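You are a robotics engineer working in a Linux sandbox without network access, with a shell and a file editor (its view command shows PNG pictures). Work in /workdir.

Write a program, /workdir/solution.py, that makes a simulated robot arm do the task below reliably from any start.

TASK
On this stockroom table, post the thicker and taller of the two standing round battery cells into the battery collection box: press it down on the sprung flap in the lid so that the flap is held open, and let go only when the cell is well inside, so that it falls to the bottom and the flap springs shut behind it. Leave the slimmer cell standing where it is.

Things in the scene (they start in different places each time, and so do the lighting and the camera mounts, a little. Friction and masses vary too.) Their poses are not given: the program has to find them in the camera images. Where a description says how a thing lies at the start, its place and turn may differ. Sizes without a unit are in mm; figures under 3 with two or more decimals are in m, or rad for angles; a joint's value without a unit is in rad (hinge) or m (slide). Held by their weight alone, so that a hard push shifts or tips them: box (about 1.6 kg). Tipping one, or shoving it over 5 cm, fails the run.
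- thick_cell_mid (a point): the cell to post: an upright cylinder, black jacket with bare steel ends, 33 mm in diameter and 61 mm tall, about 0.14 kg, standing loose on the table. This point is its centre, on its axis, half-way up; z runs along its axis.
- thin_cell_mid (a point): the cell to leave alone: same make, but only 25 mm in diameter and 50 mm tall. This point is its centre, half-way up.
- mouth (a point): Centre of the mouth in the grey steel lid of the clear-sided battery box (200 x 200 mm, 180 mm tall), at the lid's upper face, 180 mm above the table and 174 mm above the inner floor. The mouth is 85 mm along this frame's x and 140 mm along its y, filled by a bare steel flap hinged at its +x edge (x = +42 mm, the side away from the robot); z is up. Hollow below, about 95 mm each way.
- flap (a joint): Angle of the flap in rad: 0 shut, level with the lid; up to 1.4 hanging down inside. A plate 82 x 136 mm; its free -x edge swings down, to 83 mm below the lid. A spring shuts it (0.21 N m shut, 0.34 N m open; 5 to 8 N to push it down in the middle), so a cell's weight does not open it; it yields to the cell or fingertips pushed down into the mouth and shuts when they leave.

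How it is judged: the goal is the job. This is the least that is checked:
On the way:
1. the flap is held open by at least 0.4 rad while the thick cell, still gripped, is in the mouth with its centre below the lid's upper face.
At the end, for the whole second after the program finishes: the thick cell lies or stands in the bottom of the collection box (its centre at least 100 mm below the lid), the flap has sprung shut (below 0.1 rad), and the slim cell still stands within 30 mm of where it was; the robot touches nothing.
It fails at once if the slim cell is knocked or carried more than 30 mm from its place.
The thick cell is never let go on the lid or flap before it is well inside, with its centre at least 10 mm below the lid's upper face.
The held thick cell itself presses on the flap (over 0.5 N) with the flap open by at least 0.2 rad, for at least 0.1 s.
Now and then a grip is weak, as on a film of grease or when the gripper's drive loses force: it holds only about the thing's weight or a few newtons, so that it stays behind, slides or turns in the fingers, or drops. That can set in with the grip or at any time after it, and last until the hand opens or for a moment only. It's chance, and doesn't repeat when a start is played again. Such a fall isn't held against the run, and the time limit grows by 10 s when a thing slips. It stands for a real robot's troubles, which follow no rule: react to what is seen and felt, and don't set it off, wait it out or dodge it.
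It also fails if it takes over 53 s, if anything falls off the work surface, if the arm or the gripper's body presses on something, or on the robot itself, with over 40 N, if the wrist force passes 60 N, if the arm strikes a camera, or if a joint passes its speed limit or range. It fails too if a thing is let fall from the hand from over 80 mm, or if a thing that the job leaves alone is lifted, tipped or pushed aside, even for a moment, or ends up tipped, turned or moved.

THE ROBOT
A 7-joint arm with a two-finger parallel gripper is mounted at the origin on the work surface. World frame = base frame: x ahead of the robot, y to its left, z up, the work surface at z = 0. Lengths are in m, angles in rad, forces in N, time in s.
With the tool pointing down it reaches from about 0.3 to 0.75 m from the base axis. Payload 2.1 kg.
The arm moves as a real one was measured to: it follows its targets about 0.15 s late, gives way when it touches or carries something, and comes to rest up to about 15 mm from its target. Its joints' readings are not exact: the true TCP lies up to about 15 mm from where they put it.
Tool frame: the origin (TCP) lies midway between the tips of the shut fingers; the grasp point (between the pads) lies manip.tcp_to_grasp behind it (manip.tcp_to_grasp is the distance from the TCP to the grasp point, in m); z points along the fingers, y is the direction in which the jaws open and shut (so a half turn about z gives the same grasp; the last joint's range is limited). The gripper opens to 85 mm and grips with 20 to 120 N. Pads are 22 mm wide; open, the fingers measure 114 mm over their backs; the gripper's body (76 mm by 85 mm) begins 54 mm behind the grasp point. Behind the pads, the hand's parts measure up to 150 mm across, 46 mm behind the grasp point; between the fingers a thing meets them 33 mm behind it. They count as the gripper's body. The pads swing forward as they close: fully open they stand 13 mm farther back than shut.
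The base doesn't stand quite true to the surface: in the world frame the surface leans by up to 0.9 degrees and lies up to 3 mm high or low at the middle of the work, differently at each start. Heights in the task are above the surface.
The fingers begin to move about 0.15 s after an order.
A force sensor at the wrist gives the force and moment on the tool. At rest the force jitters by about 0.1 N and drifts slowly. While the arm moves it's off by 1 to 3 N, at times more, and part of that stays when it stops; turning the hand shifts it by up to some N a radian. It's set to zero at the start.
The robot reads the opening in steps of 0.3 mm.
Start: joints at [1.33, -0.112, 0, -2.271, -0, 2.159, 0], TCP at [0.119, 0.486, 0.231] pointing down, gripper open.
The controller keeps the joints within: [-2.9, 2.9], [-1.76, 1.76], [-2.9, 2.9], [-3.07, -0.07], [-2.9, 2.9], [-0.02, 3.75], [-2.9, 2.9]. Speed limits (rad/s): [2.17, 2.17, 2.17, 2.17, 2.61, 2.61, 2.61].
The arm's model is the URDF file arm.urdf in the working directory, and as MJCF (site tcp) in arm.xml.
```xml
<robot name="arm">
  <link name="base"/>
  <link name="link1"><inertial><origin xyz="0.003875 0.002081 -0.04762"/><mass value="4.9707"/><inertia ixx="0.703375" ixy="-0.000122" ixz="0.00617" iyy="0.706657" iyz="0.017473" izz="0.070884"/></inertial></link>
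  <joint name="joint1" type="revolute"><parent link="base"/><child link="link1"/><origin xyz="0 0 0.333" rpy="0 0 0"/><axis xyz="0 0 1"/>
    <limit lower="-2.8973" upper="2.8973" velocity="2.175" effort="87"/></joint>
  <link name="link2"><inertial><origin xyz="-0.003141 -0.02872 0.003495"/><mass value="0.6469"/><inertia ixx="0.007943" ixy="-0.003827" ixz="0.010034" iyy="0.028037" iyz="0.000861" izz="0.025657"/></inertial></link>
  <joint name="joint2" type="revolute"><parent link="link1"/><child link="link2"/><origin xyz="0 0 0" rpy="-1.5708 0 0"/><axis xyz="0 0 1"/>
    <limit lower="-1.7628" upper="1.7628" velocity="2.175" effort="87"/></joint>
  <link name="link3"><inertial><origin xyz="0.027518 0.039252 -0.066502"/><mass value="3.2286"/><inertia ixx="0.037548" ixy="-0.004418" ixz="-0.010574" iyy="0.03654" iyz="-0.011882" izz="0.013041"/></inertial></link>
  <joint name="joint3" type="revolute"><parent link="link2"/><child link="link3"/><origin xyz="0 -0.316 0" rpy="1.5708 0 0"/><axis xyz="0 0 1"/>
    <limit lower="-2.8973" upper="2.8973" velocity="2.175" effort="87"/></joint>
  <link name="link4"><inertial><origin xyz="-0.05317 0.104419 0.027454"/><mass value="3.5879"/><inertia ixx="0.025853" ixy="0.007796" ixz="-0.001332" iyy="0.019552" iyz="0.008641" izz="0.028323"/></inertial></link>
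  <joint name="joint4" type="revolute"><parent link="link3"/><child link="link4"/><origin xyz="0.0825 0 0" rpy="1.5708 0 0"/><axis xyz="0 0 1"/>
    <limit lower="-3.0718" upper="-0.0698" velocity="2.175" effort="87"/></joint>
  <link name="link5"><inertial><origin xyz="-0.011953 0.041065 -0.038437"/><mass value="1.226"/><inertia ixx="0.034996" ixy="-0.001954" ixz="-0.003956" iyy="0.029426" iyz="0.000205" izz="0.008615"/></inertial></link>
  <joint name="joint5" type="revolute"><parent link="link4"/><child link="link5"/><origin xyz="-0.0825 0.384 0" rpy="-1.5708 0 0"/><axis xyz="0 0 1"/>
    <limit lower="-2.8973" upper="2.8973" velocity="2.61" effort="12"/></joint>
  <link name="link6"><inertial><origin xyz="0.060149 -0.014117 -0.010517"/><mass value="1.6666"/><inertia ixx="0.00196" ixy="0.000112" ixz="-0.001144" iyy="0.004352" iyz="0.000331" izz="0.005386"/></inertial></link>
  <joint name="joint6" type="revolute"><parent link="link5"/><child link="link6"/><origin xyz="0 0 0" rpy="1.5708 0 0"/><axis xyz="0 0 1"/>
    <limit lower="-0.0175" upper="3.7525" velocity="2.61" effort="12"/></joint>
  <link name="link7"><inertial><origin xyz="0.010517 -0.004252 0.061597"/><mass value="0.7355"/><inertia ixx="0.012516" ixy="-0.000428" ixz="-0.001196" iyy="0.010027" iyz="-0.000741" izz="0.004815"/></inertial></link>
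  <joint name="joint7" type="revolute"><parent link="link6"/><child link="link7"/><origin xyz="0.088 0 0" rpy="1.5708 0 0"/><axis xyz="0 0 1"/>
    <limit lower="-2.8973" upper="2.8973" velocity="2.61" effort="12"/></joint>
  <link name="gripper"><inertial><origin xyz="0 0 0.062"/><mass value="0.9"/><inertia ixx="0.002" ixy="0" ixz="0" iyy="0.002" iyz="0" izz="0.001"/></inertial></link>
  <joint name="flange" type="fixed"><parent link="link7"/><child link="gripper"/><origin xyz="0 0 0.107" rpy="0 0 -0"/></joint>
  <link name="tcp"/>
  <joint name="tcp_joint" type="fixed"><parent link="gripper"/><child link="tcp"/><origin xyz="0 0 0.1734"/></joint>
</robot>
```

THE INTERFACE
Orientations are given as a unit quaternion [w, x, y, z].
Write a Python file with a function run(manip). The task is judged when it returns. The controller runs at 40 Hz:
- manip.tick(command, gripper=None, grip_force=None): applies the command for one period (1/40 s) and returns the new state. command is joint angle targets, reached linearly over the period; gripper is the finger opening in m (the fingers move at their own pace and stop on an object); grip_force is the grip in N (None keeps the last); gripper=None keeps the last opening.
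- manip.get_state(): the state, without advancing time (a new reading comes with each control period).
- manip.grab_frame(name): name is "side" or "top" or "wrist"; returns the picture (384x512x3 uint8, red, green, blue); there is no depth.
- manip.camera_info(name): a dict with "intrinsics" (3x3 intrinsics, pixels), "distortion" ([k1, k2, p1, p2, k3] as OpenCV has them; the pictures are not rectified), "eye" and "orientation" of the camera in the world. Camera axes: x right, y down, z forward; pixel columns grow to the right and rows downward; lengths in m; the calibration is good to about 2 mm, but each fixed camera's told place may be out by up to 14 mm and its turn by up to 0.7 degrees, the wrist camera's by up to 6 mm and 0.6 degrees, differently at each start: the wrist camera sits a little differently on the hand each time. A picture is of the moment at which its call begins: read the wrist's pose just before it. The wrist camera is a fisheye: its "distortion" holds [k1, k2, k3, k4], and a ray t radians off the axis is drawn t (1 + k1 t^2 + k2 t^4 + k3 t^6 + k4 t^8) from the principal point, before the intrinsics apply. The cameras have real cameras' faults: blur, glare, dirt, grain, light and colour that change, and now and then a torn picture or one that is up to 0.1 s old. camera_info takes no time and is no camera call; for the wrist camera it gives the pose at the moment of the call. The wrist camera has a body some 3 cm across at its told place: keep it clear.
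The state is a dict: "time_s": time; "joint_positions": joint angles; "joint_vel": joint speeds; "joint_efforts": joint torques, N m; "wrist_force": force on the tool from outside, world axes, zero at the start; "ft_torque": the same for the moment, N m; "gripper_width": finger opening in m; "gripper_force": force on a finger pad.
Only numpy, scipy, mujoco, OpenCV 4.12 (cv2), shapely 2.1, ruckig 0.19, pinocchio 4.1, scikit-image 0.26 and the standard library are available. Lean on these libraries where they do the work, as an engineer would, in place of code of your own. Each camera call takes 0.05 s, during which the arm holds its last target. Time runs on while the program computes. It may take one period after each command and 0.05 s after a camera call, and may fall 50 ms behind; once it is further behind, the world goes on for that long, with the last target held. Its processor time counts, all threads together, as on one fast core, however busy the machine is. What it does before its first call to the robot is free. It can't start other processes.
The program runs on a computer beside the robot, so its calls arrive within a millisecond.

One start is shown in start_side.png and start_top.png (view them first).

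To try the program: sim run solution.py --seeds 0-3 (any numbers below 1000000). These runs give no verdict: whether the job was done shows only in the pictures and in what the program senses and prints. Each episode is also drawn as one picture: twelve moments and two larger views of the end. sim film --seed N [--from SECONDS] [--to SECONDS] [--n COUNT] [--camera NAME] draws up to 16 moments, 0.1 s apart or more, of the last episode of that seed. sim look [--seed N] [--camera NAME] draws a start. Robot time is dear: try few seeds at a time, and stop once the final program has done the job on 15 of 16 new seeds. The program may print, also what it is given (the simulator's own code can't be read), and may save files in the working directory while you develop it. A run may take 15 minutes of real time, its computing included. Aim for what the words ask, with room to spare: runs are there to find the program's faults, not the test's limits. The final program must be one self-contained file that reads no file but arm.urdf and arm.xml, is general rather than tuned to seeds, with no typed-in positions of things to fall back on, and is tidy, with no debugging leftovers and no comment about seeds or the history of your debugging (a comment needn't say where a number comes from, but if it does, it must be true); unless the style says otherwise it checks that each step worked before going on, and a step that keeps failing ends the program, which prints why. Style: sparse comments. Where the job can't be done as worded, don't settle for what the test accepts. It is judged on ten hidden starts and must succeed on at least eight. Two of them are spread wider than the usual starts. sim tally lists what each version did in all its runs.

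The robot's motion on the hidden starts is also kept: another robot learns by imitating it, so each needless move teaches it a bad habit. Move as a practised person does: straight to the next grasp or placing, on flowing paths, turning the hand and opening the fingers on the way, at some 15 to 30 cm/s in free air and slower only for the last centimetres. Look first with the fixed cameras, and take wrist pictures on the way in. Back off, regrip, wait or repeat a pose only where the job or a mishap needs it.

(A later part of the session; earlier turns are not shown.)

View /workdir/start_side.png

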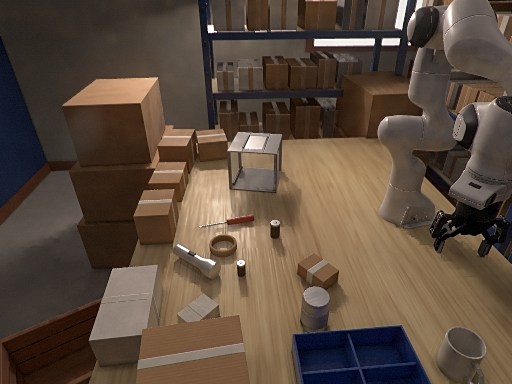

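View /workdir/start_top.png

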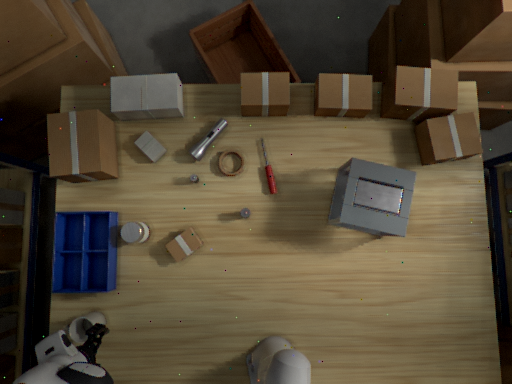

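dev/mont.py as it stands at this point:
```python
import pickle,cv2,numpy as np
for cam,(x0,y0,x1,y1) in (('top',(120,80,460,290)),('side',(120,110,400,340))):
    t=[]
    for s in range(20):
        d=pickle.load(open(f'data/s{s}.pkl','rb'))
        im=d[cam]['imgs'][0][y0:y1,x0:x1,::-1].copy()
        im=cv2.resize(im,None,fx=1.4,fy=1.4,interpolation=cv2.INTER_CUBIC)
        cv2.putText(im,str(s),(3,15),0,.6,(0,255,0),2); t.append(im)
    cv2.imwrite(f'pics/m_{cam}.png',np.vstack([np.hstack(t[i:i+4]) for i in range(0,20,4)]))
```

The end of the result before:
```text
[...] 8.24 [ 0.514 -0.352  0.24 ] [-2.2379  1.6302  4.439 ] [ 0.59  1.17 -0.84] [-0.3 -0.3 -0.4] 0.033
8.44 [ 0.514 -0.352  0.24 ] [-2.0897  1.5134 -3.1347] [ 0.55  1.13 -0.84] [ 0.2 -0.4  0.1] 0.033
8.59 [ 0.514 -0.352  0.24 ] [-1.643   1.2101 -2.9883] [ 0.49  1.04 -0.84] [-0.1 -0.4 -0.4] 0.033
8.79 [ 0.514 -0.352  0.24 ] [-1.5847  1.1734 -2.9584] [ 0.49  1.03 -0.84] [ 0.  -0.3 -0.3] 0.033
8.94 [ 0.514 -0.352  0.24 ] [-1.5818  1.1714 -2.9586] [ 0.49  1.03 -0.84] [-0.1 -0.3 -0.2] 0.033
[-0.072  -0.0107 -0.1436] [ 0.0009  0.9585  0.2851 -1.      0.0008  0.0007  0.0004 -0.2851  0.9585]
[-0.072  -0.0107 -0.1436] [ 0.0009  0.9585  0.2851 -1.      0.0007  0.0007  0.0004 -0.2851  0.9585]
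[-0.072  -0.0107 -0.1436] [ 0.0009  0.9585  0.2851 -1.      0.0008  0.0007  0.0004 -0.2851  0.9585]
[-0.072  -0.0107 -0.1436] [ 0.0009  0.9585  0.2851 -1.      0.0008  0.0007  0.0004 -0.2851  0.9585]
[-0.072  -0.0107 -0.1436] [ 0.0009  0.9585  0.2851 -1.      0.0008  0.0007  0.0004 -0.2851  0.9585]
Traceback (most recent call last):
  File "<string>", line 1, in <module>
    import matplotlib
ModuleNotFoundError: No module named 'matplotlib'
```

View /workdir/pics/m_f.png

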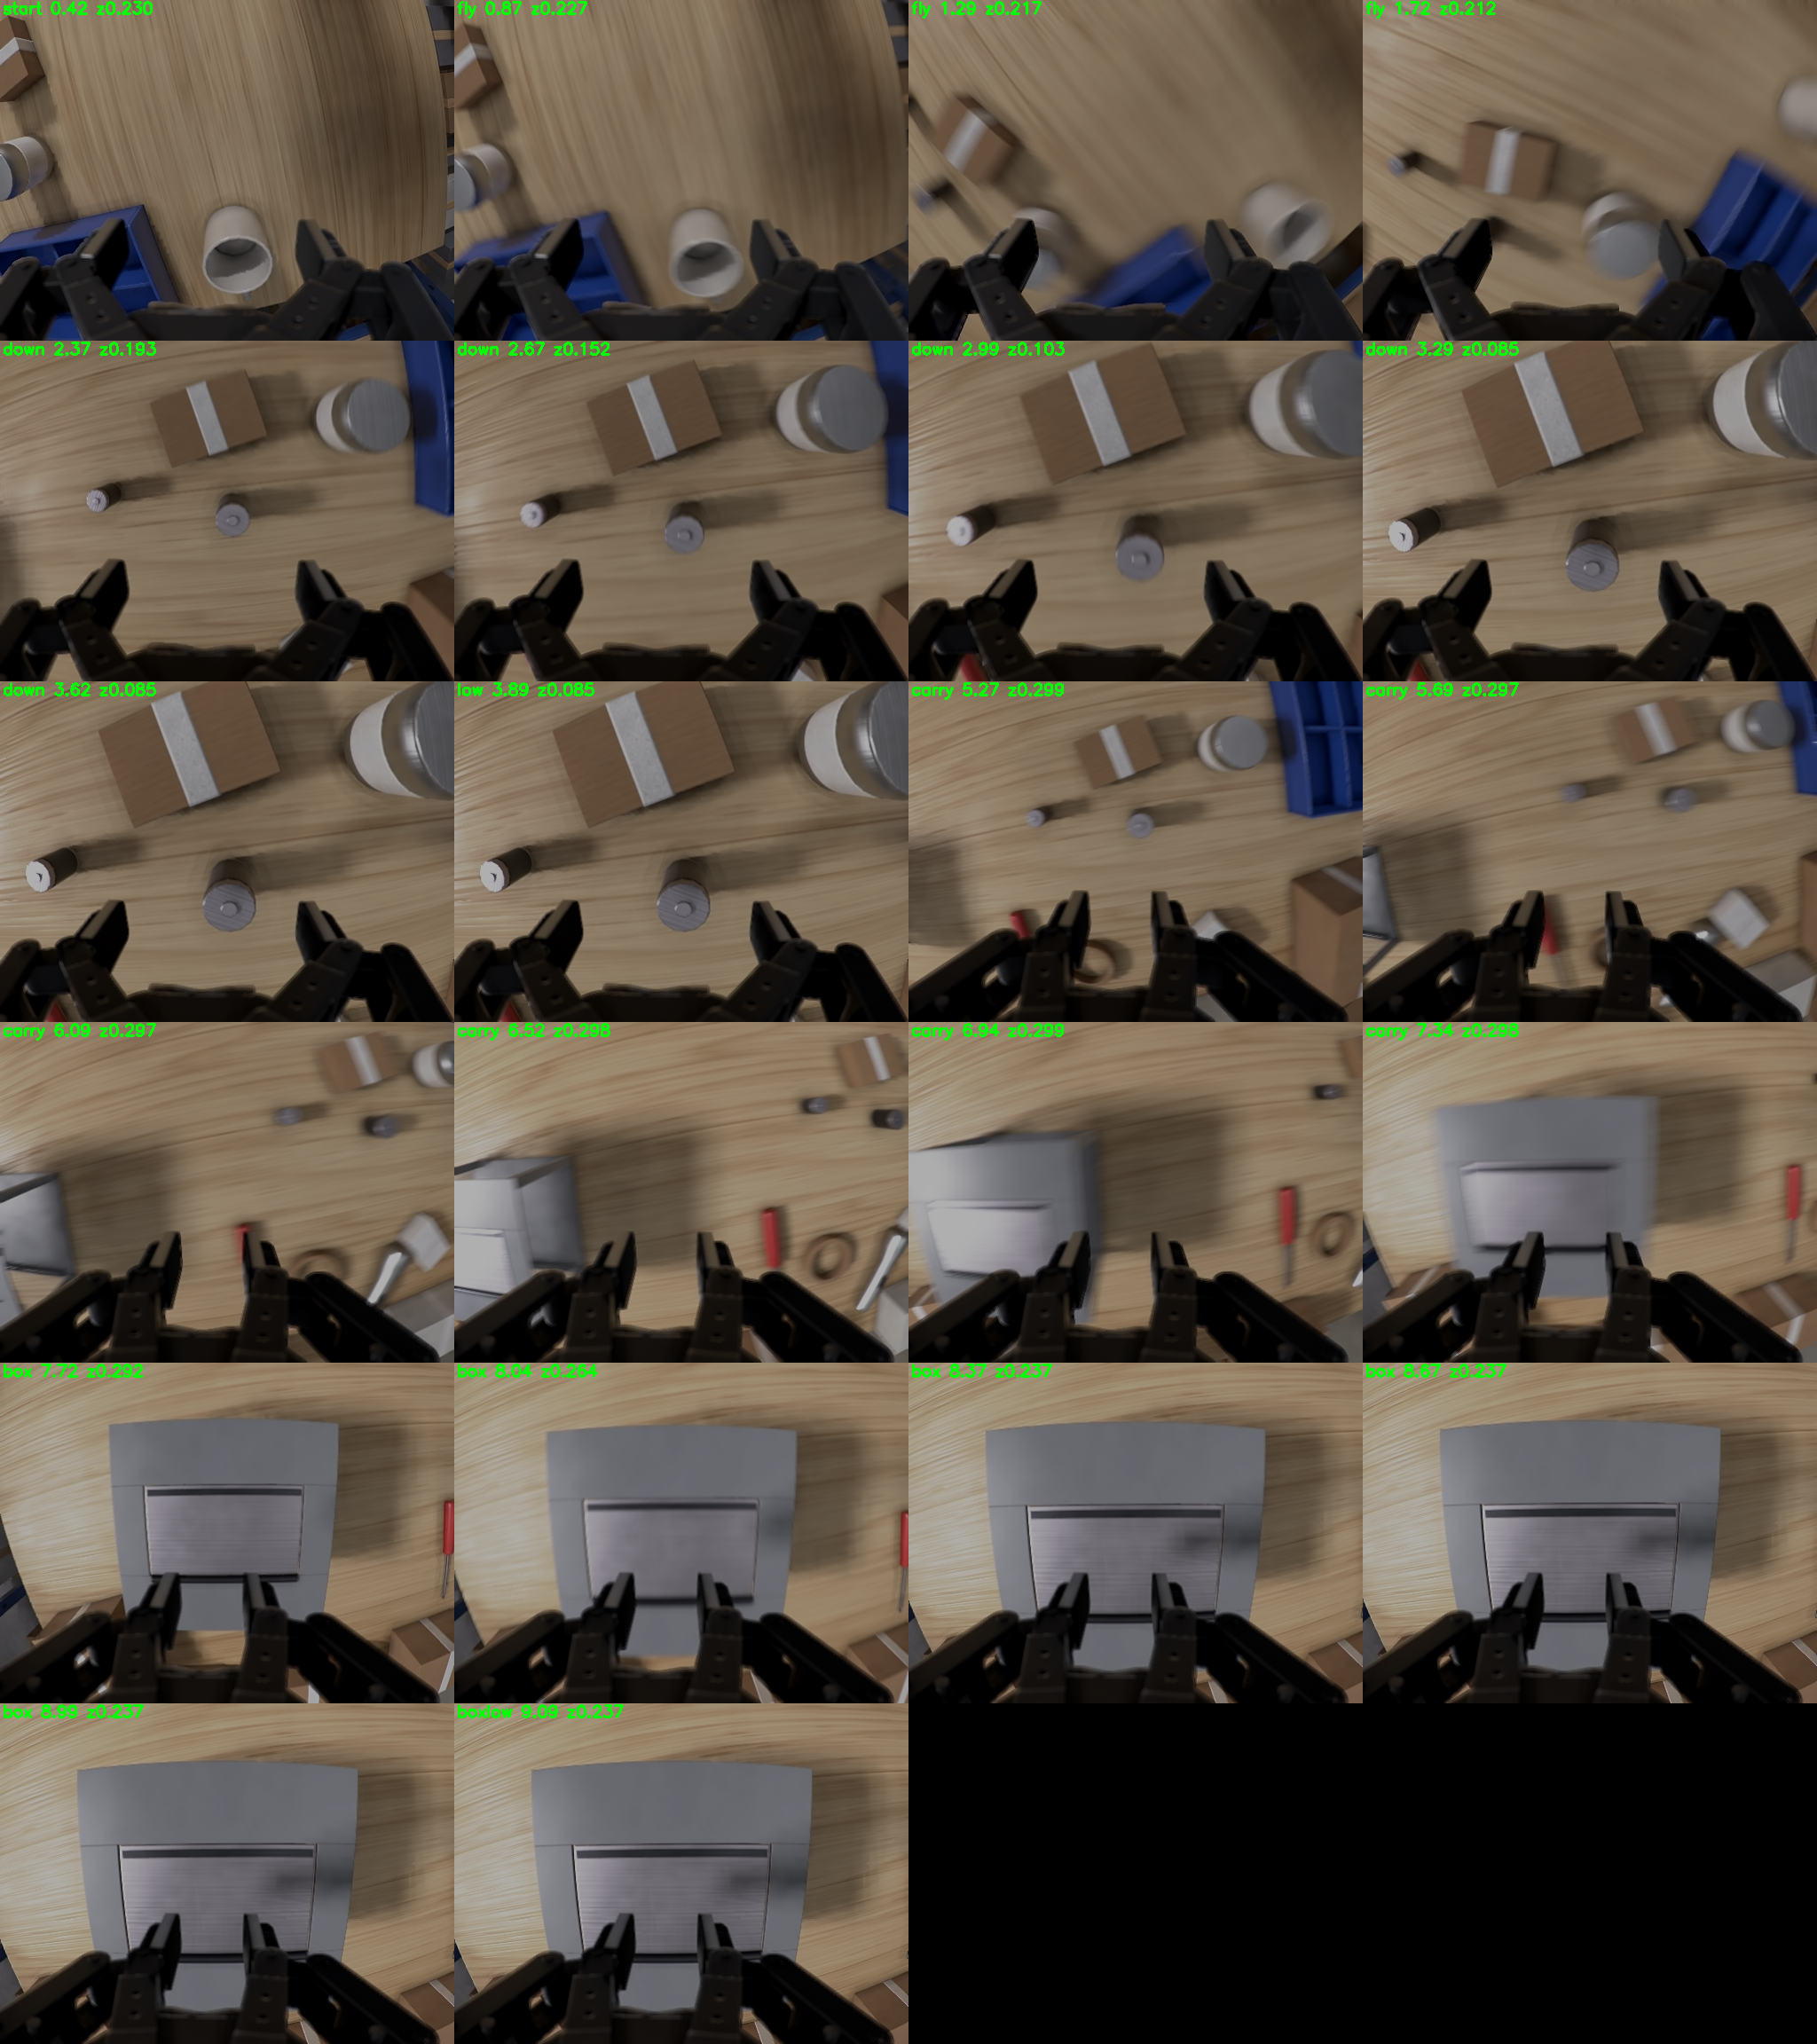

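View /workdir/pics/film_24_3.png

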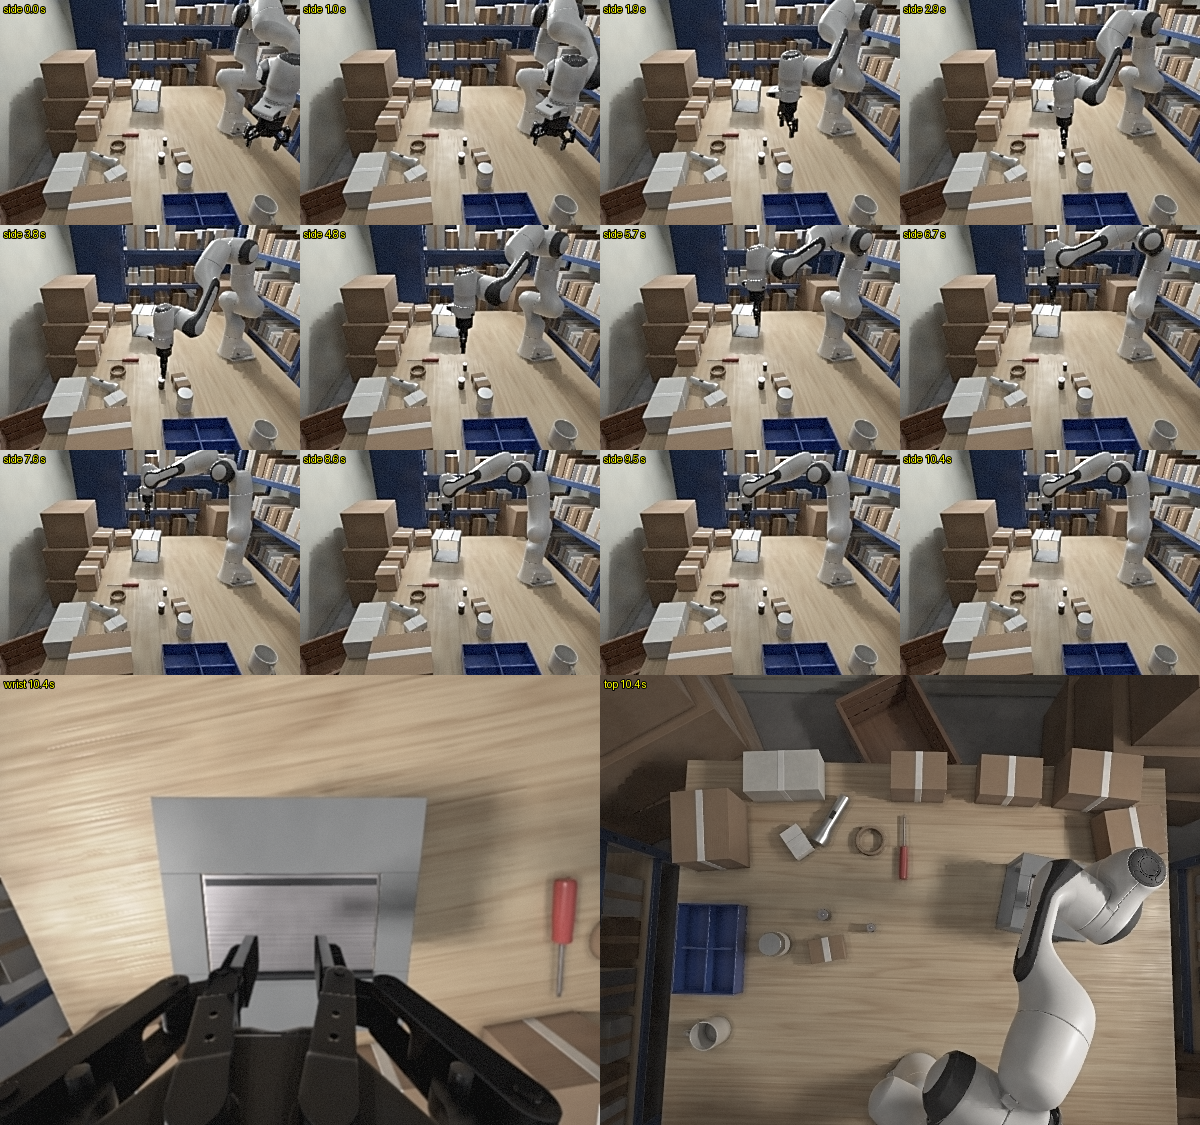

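```bash
cd /workdir; cat > dev/id.py <<'E'
import pickle,numpy as np,cv2
np.set_printoptions(precision=4,suppress=True,linewidth=170)
ims=[]
for s in (3,4,5,6):
    d=pickle.load(open(f'data/f{s}.pkl','rb'))
    t=np.array([l[0]['time_s'] for l in d['log']]); q=np.array([l[0]['joint_positions'] for l in d['log']]); v=np.array([l[0]['joint_vel'] for l in d['log']]); c=np.array([l[2] for l in d['log']])
    print('seed',s)
    a=np.gradient(v,t,axis=0); 
    from scipy.ndimage import gaussian_filter1d as g
    a=g(a,1,axis=0)
    for j in (0,1,3,4,5,6):
        m=np.abs(v[:,j])>.02
        if m.sum()<10: print(j,'still', np.abs(c[:,j]-q[:,j]).max()); continue
        A=np.c_[v[m,j],np.sign(v[m,j]),a[m,j],np.ones(m.sum())]; y=(c-q)[m,j]
        x=np.linalg.lstsq(A,y,rcond=None)[0]; print(j,x,(A@x-y).std().round(4))
    lo=[p for p in d['pics'] if p['tag']=='low'][0]['img']; bx=d['pics'][-1]['img']
    gam=lambda im:(255*(im/255.)**.6).astype(np.uint8)[...,::-1]
    ims.append(np.hstack([cv2.resize(gam(lo[170:350,90:420]),None,fx=3,fy=3,interpolation=cv2.INTER_CUBIC),cv2.resize(gam(bx[130:310,90:420]),None,fx=3,fy=3,interpolation=cv2.INTER_CUBIC)]))
cv2.imwrite('pics/m_z.png',np.vstack(ims))
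E
python3 dev/id.py
```

View /workdir/pics/m_z.png

```text
seed 3
0 [ 0.1263  0.0107  0.0082 -0.0107] 0.0084
1 [ 0.1509  0.0148  0.0223 -0.0035] 0.0134
3 [ 0.2317  0.0037  0.0131 -0.0029] 0.0126
4 still 3.29311306407063e-05
5 [ 0.1476  0.0272  0.0126 -0.0087] 0.0103
6 [0.1706 0.028  0.0071 0.0201] 0.0139
seed 4
0 [ 0.1279  0.0107  0.0087 -0.0107] 0.0097
1 [ 0.1138  0.0202  0.024  -0.0081] 0.0094
3 [ 0.1865  0.0073  0.0129 -0.0036] 0.0118
4 still 2.8149690224419203e-05
5 [ 0.1652  0.0204  0.0119 -0.003 ] 0.0091
6 [0.1509 0.0334 0.008  0.0167] 0.0141
seed 5
0 [ 0.1274  0.0105  0.0095 -0.0105] 0.0091
1 [ 0.1285  0.0195  0.0242 -0.0067] 0.0115
3 [ 0.2071  0.0069  0.011  -0.002 ] 0.0142
4 still 3.1026397262686455e-05
5 [ 0.1489  0.028   0.0119 -0.0079] 0.0091
6 [0.172  0.027  0.0076 0.0204] 0.0149
seed 6
0 [ 0.1322  0.0084  0.0091 -0.0084] 0.0089
1 [ 0.1648  0.0095  0.0238 -0.0004] 0.0143
3 [0.2048 0.0127 0.0122 0.0006] 0.014
4 still 4.5404597674904706e-05
5 [ 0.1314  0.0329  0.0111 -0.0132] 0.0085
6 [0.1372 0.0318 0.0094 0.0135] 0.0105
```

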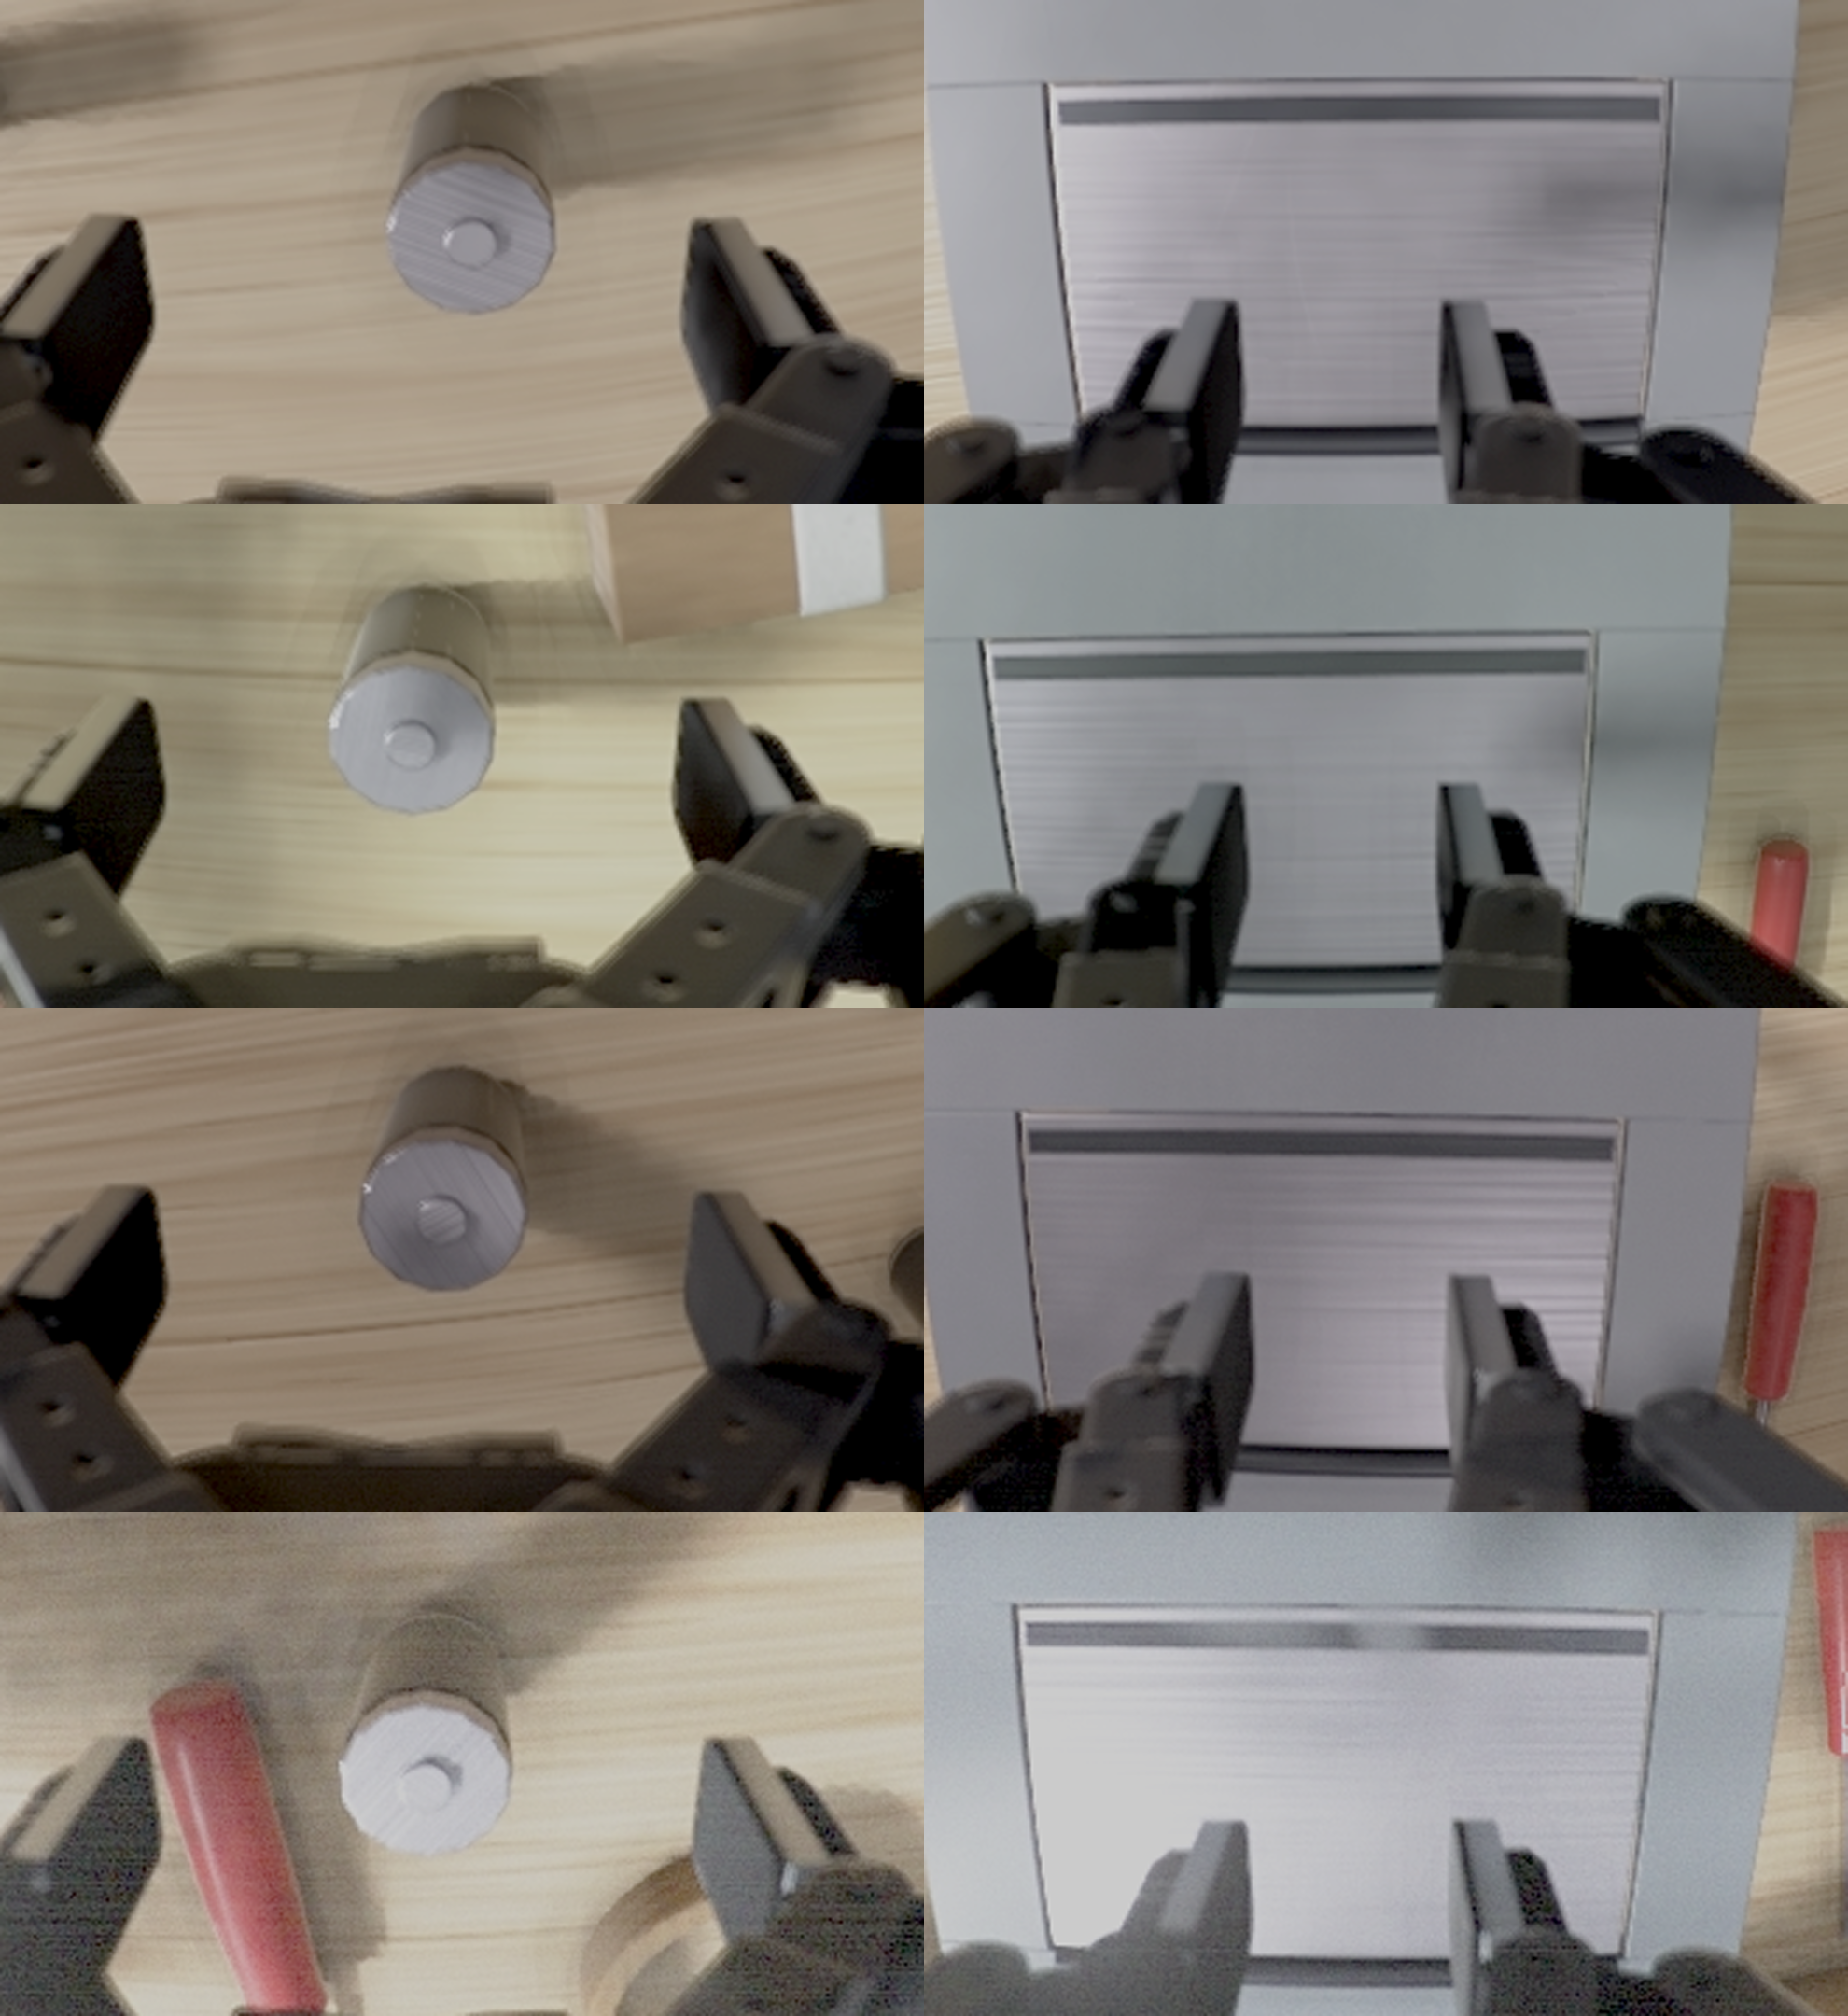

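```bash
cd /workdir; cat > dev/vis.py <<'E'
import cv2
import numpy as np
from scipy.spatial.transform import Rotation
cv2.setNumThreads(1)
UP = np.array([0., 0., 1.])
THICK = (0.0165, 0.061)
SLIM = (0.0125, 0.050)
LID_Z = 0.180
LID_HALF = 0.100
MOUTH_HALF = (0.0425, 0.070)
PAD_HALF=0.011

def unit(v):
    return v / np.linalg.norm(v, axis=-1, keepdims=True)

def turn(rotvec):
    return cv2.Rodrigues(np.asarray(rotvec, float))[0]

def rot_z(angle):
    return turn(angle * UP)

def grid(centre, reach, step):
    d = np.arange(-reach, reach + 1e-9, step)
    x, y = np.meshgrid(d, d)
    return centre + np.stack([x.ravel(), y.ravel(), np.zeros(x.size)], -1)

class View:
    """A calibrated picture, held as two features: log brightness, and greyness against the wood."""

    def __init__(self, image, info, fisheye=False):
        self.K = np.asarray(info["intrinsics"], float)
        self.dist = np.asarray(info["distortion"], float)
        self.eye = np.asarray(info["eye"], float)
        self.R = Rotation.from_quat(np.roll(info["orientation"], -1)).as_matrix()
        self.fisheye = fisheye
        log = cv2.log(cv2.GaussianBlur(image.astype(np.float32), (0, 0), 0.7) + 12)
        self.features = cv2.transform(log, np.float32([[1 / 3, 1 / 3, 1 / 3], [-1.5, 0, 1.5]]))

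    def project(self, points):
        x, y, z = np.moveaxis((points - self.eye) @ self.R, -1, 0)
        k = self.dist
        if self.fisheye:
            r = np.hypot(x, y) + 1e-12
            t = np.arctan2(r, z)
            s = t * np.polyval([k[3], k[2], k[1], k[0], 1], t * t) / r
            x, y = x * s, y * s
        else:
            x, y = x / z, y / z
            r2 = x * x + y * y
            s = np.polyval([k[4], k[1], k[0], 1], np.minimum(r2, 1.5))
            x, y = (x * s + 2 * k[2] * x * y + k[3] * (r2 + 2 * x * x),
                    y * s + 2 * k[3] * x * y + k[2] * (r2 + 2 * y * y))
        return np.stack([self.K[0, 0] * x + self.K[0, 2], self.K[1, 1] * y + self.K[1, 2]], -1)

    def sample(self, px):
        where = px.reshape(-1, px.shape[-2], 2).astype(np.float32)
        return cv2.remap(self.features, where, None, cv2.INTER_LINEAR,
                         borderMode=cv2.BORDER_REPLICATE).reshape(px.shape)

    def plan(self, xs, ys, z):
        x, y = np.meshgrid(xs, ys, indexing="ij")
        return self.sample(self.project(np.stack([x, y, np.full_like(x, z)], -1)))

    def outline(self, points, outward):
        """Pixels of outline points, and unit normals there that point the way `outward` does."""
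        px = self.project(points[0])
        along = unit(self.project(points[0] + 1e-4 * points[1]) - px)
        normal = along[:, ::-1] * [-1, 1]
        out = self.project(points[0] + 1e-4 * outward) - px
        return px, normal * np.sign((normal * out).sum(-1))[:, None]

    def edges(self, shape):
        points, tangents = shape
        px = self.project(points)
        along = unit(self.project(points + 1e-4 * tangents) - px)
        return px, along[:, ::-1] * [-1, 1]

    def sweep(self, shape, shifts, gap, strength):
        """Edge strength at each point of a shape, for each of many small shifts of it."""
        px, normal = self.edges(shape)
        mid = shape[0].mean(0)
        px = px + (self.project(mid + shifts) - self.project(mid))[:, None]
        return strength(self.sample(px + gap * normal) - self.sample(px - gap * normal))

    def fit(self, model, start, spread, strength, reaches):
        """Fit a shape's parameters to the edges near it; also gives the share of points that agree."""
        x = np.array(start, float)
        spread = np.asarray(spread, float)
        for reach in reaches:
            px, normal = self.edges(model(x))
            offsets = np.arange(-reach - 1, reach + 1.01, 0.25)
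            profile = self.sample(px[:, None] + offsets[:, None] * normal[:, None])
            response = strength((profile[:, 8:] - profile[:, :-8]).swapaxes(0, 1)).T
            offsets = offsets[4:-4]
            peak = (response * (1 - 0.4 * (offsets / reach) ** 2)).argmax(1)
            near = np.abs(offsets - offsets[peak, None]) <= 1
            height = response[np.arange(len(px)), peak]
            mass = near * np.maximum(response - 0.6 * height[:, None], 0) + 1e-9
            found = mass @ offsets / mass.sum(1)
            seen = np.clip(height / 0.1, 0, 1) * ((px > 2) & (px < [509, 381])).all(1)
            J = np.stack([((self.project(model(x + d)[0]) - px) * normal).sum(1) / 1e-4
                          for d in 1e-4 * np.eye(len(x))], 1)
            miss = found
            for scale in np.geomspace(reach, 0.7, 5):
                w = seen / (1 + (miss / scale) ** 2) ** 2
                dx = np.linalg.solve(J.T * w @ J + np.diag(spread ** -2), J.T * w @ found + (start - x) / spread ** 2)
                miss = found - J @ dx
            x += dx
        self.dbg=(px+found[:,None]*normal,self.project(model(x)[0]),miss)
        return x, float(np.mean(seen * (np.abs(miss) < 1.2)))

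def any_edge(step):
    return np.hypot(step[..., 0], step[..., 1])

def brighter_outside(step):
    return step[..., 0]

def greyer_inside(step):
    return -step[..., 1] + 0.3 * np.abs(step[..., 0])

def polyline(corners, step):
    points, tangents = [], []
    for a, b in zip(corners[:-1], corners[1:]):
        a, b = np.asarray(a, float), np.asarray(b, float)
        n = max(int(np.linalg.norm(b - a) / step), 1)
        points.append(a + np.outer((np.arange(n) + 0.5) / n, b - a))
        tangents.append(np.tile(unit(b - a), (n, 1)))
    return np.array([np.vstack(points), np.vstack(tangents)])

def rectangle(hx, hy, step):
    return polyline([[hx, -hy, 0], [hx, hy, 0], [-hx, hy, 0], [-hx, -hy, 0], [hx, -hy, 0]], step)

def placed(shape, R, position):
    return shape[0] @ R.T + position, shape[1] @ R.T

def disc(radius, n=40):
    a = np.arange(n) * 2 * np.pi / n
    ring = np.stack([np.cos(a), np.sin(a), 0 * a], -1)
    return np.array([radius * ring, np.cross(UP, ring)])

def pad_outline(width):
    """The edges of both pads that the wrist camera sees against the background, in the tool frame."""
    y, z = width / 2, -0.013 * (width / 0.085) ** 3
    corners = np.array([[-PAD_HALF, y + 0.006, z], [-PAD_HALF, y, z], [PAD_HALF, y, z], [PAD_HALF, y, z - 0.016]])
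    return np.hstack([polyline(corners, 0.0015), polyline((corners * [1, -1, 1])[::-1], 0.0015)])

def fit_pads(view, tcp, R, width):
    shape = pad_outline(width)
    shifts = np.vstack([grid(z * UP, 0.008, 0.001) for z in (-0.006, -0.003, 0, 0.003, 0.006)])
    score = np.tanh(view.sweep(placed(shape, R, tcp), shifts @ R.T, 2, brighter_outside) / 0.5).mean(1)
    return shifts[score.argmax()], score.max()
E
cat > dev/t2.py <<'E'
import sys,pickle,time; sys.path.insert(0,'dev')
from vis import *
import mujoco
np.set_printoptions(precision=2,suppress=True,linewidth=150)
m=mujoco.MjModel.from_xml_path('arm.xml');D=mujoco.MjData(m)
def fk(q):
    D.qpos[:]=q;mujoco.mj_kinematics(m,D);return D.site_xpos[0].copy(),D.site_xmat[0].reshape(3,3).copy()
def pads(v,P,R,w):
    shape=pad_outline(w); best=[]
    for z in (-.005,0,.005):
        sh=grid(0*UP,.009,.001)
        sc=np.tanh(v.sweep(placed(shape,R,P+R[:,2]*z),sh@R.T,2.5,brighter_outside)/.5).mean(1)
        best.append((sc.max(),*(sh[sc.argmax()]+z*UP)))
    b=max(best)
    x,q=v.fit(lambda x:placed(shape,R@rot_z(x[3]),P+R@x[:3]),np.r_[b[1:],0],[.01,.01,.01,.01],brighter_outside,(5,3,2))
    return x,q,b[0]
def draw(im,v,k=3,box=(90,210,420,340)):
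    im=(255*(im/255.)**.6).astype(np.uint8)[box[1]:box[3],box[0]:box[2],::-1]
    im=cv2.resize(im,None,fx=k,fy=k,interpolation=cv2.INTER_CUBIC)
    for a,c in zip(v.dbg[:2],((0,0,255),(0,255,0))):
        for p in a: cv2.circle(im,tuple(np.rint((p-box[:2]+.5)*k-.5).astype(int)),1,c,-1)
    return im
if __name__=='__main__':
  X=[];ims=[]
  for s in range(20):
    d=pickle.load(open(f'data/s{s}.pkl','rb'))
    t=time.time();v=View(d['wrist']['imgs'][0],d['wrist']['info'],True);P,R=fk(d['state']['joint_positions'])
    x,q,sc=pads(v,P,R,.0853);X.append(x); print(s,x*1000,round(q,2),round(sc,2),round(time.time()-t,3)); ims.append(draw(d['wrist']['imgs'][0],v))
  print(np.mean(X,0)*1000,np.std(X,0)*1000)
  cv2.imwrite('pics/m_z.png',np.vstack([np.hstack(ims[i:i+2]) for i in range(0,8,2)]))
  for s in (3,4,5,6):
    d=pickle.load(open(f'data/f{s}.pkl','rb'));print(s)
    for p in d['pics'][::2]:
        v=View(p['img'],p['info'],True);x,q,sc=pads(v,*p['tcp'],p['state']['gripper_width']);print(' ',p['tag'],x*1000,round(q,2),round(sc,2))
E
python3 dev/t2.py
```

View /workdir/pics/m_z.png

```text
0 [-2.03  7.49 10.79 -0.3 ] 0.48 0.3 0.034
1 [ 1.16 -9.15  6.8  -9.57] 0.44 0.32 0.026
2 [-3.03  8.57  9.38  0.26] 0.46 0.25 0.025
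3 [-5.95 10.03  6.14 -1.99] 0.5 0.31 0.026
4 [-7.94  8.9  -3.18  0.16] 0.4 0.34 0.024
5 [-6.2  -9.71 10.89 -0.01] 0.2 0.13 0.025
6 [-9.54  5.04  9.36  2.17] 0.45 0.27 0.025
7 [-8.82  9.7   6.68 -0.91] 0.5 0.35 0.024
8 [-8.3   9.59  4.83  2.29] 0.46 0.34 0.025
9 [-8.55  6.06 12.56 -0.19] 0.35 0.21 0.026
10 [-6.6   9.99 -0.81  3.25] 0.53 0.34 0.026
11 [-5.44  3.93  6.2  -0.54] 0.46 0.29 0.025
12 [-10.64  10.04  -2.99  -2.15] 0.45 0.19 0.027
13 [-3.63  8.   11.77  3.64] 0.58 0.3 0.025
14 [-7.44  5.42  8.62  0.57] 0.35 0.26 0.025
15 [ 2.3  -8.69  8.33  0.27] 0.51 0.34 0.025
16 [-6.2   9.66  9.73  0.1 ] 0.45 0.25 0.026
17 [-11.62  10.89  13.5   -0.71] 0.56 0.19 0.026
18 [-5.84  7.58 -1.22 -2.74] 0.43 0.25 0.024
19 [ -0.89 -10.29   5.24  -1.66] 0.43 0.25 0.025
[-5.76  4.65  6.63 -0.4 ] [3.66 7.29 4.94 2.68]
3
  start [-5.94 10.05  5.96 -2.67] 0.52 0.31
  fly [-9.25  7.3  -2.06 -0.08] 0.36 0.29
  down [-8.92  8.59  0.53 -0.07] 0.26 0.25
  down [-5.5  11.02  2.54  9.34] 0.31 0.28
  down [-7.03 10.36  3.7  -0.26] 0.32 0.26
  carry [ 5.64 -7.93  7.53 -2.83] 0.32 0.3
  carry [ 7.45 -8.17 10.33 -3.68] 0.34 0.29
  carry [-11.45   2.38   9.29   0.9 ] 0.36 0.27
  box [ 9.72 -7.74  6.66 -3.28] 0.3 0.35
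  box [ 1.38 -7.61  6.88 -3.26] 0.33 0.33
  box [ 1.3  -7.61  6.58 -1.53] 0.32 0.33
4
  start [-7.81  8.91 -2.95 -0.08] 0.4 0.34
  fly [-6.84  9.84  2.63  1.17] 0.32 0.26
  fly [-8.48  8.85  9.96  0.33] 0.26 0.24
  down [-6.76 10.62 12.32  6.86] 0.3 0.24
  down [-8.21  9.81  9.43  0.54] 0.29 0.22
  low [-8.16  9.48  8.72  9.55] 0.26 0.23
  carry [ 9.37  7.55 -0.45 -7.24] 0.63 0.47
  box [-9.15 -5.87 13.02 -1.02] 0.27 0.29
  box [  3.65   4.74 -12.96   0.36] 0.21 0.3
  box [ 5.56  5.66 -9.54  0.42] 0.2 0.3
5
  start [ -6.13 -10.01  11.14  -1.78] 0.2 0.13
  fly [-10.52   9.04   1.61  -0.52] 0.32 0.27
  down [-9.5   9.69  4.44 13.26] 0.35 0.22
  down [-10.91   9.22   6.45   0.48] 0.28 0.19
  down [ 5.5   7.59 -5.89 -3.19] 0.22 0.16
  carry [-4.8   4.97 11.28  0.46] 0.34 0.26
  carry [-3.23  5.58 15.26  0.16] 0.3 0.28
  box [-2.16  5.82 11.51  0.41] 0.34 0.28
  box [-0.9   6.16 17.3   3.91] 0.37 0.26
  boxlow [-1.36  6.01 16.45  4.73] 0.38 0.26
6
  start [-9.45  5.13  7.86  0.19] 0.41 0.27
  fly [-7.65  6.71 -4.19  1.84] 0.39 0.28
  fly [-7.54  7.6   8.55 -0.62] 0.27 0.2
  down [-8.39  6.72 -6.13 10.46] 0.51 0.28
  down [-5.67  9.47  9.05 -0.18] 0.27 0.2
  down [-6.96  8.46  0.08 -0.48] 0.3 0.23
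  carry [ 5.46  7.27 10.34 -0.74] 0.41 0.29
  box [-5.61 -8.92  4.18 -0.97] 0.34 0.2
  box [ 1.36 -9.09  0.85 -1.35] 0.24 0.23
  box [ 0.94 -9.14  1.37 -1.18] 0.24 0.24
```

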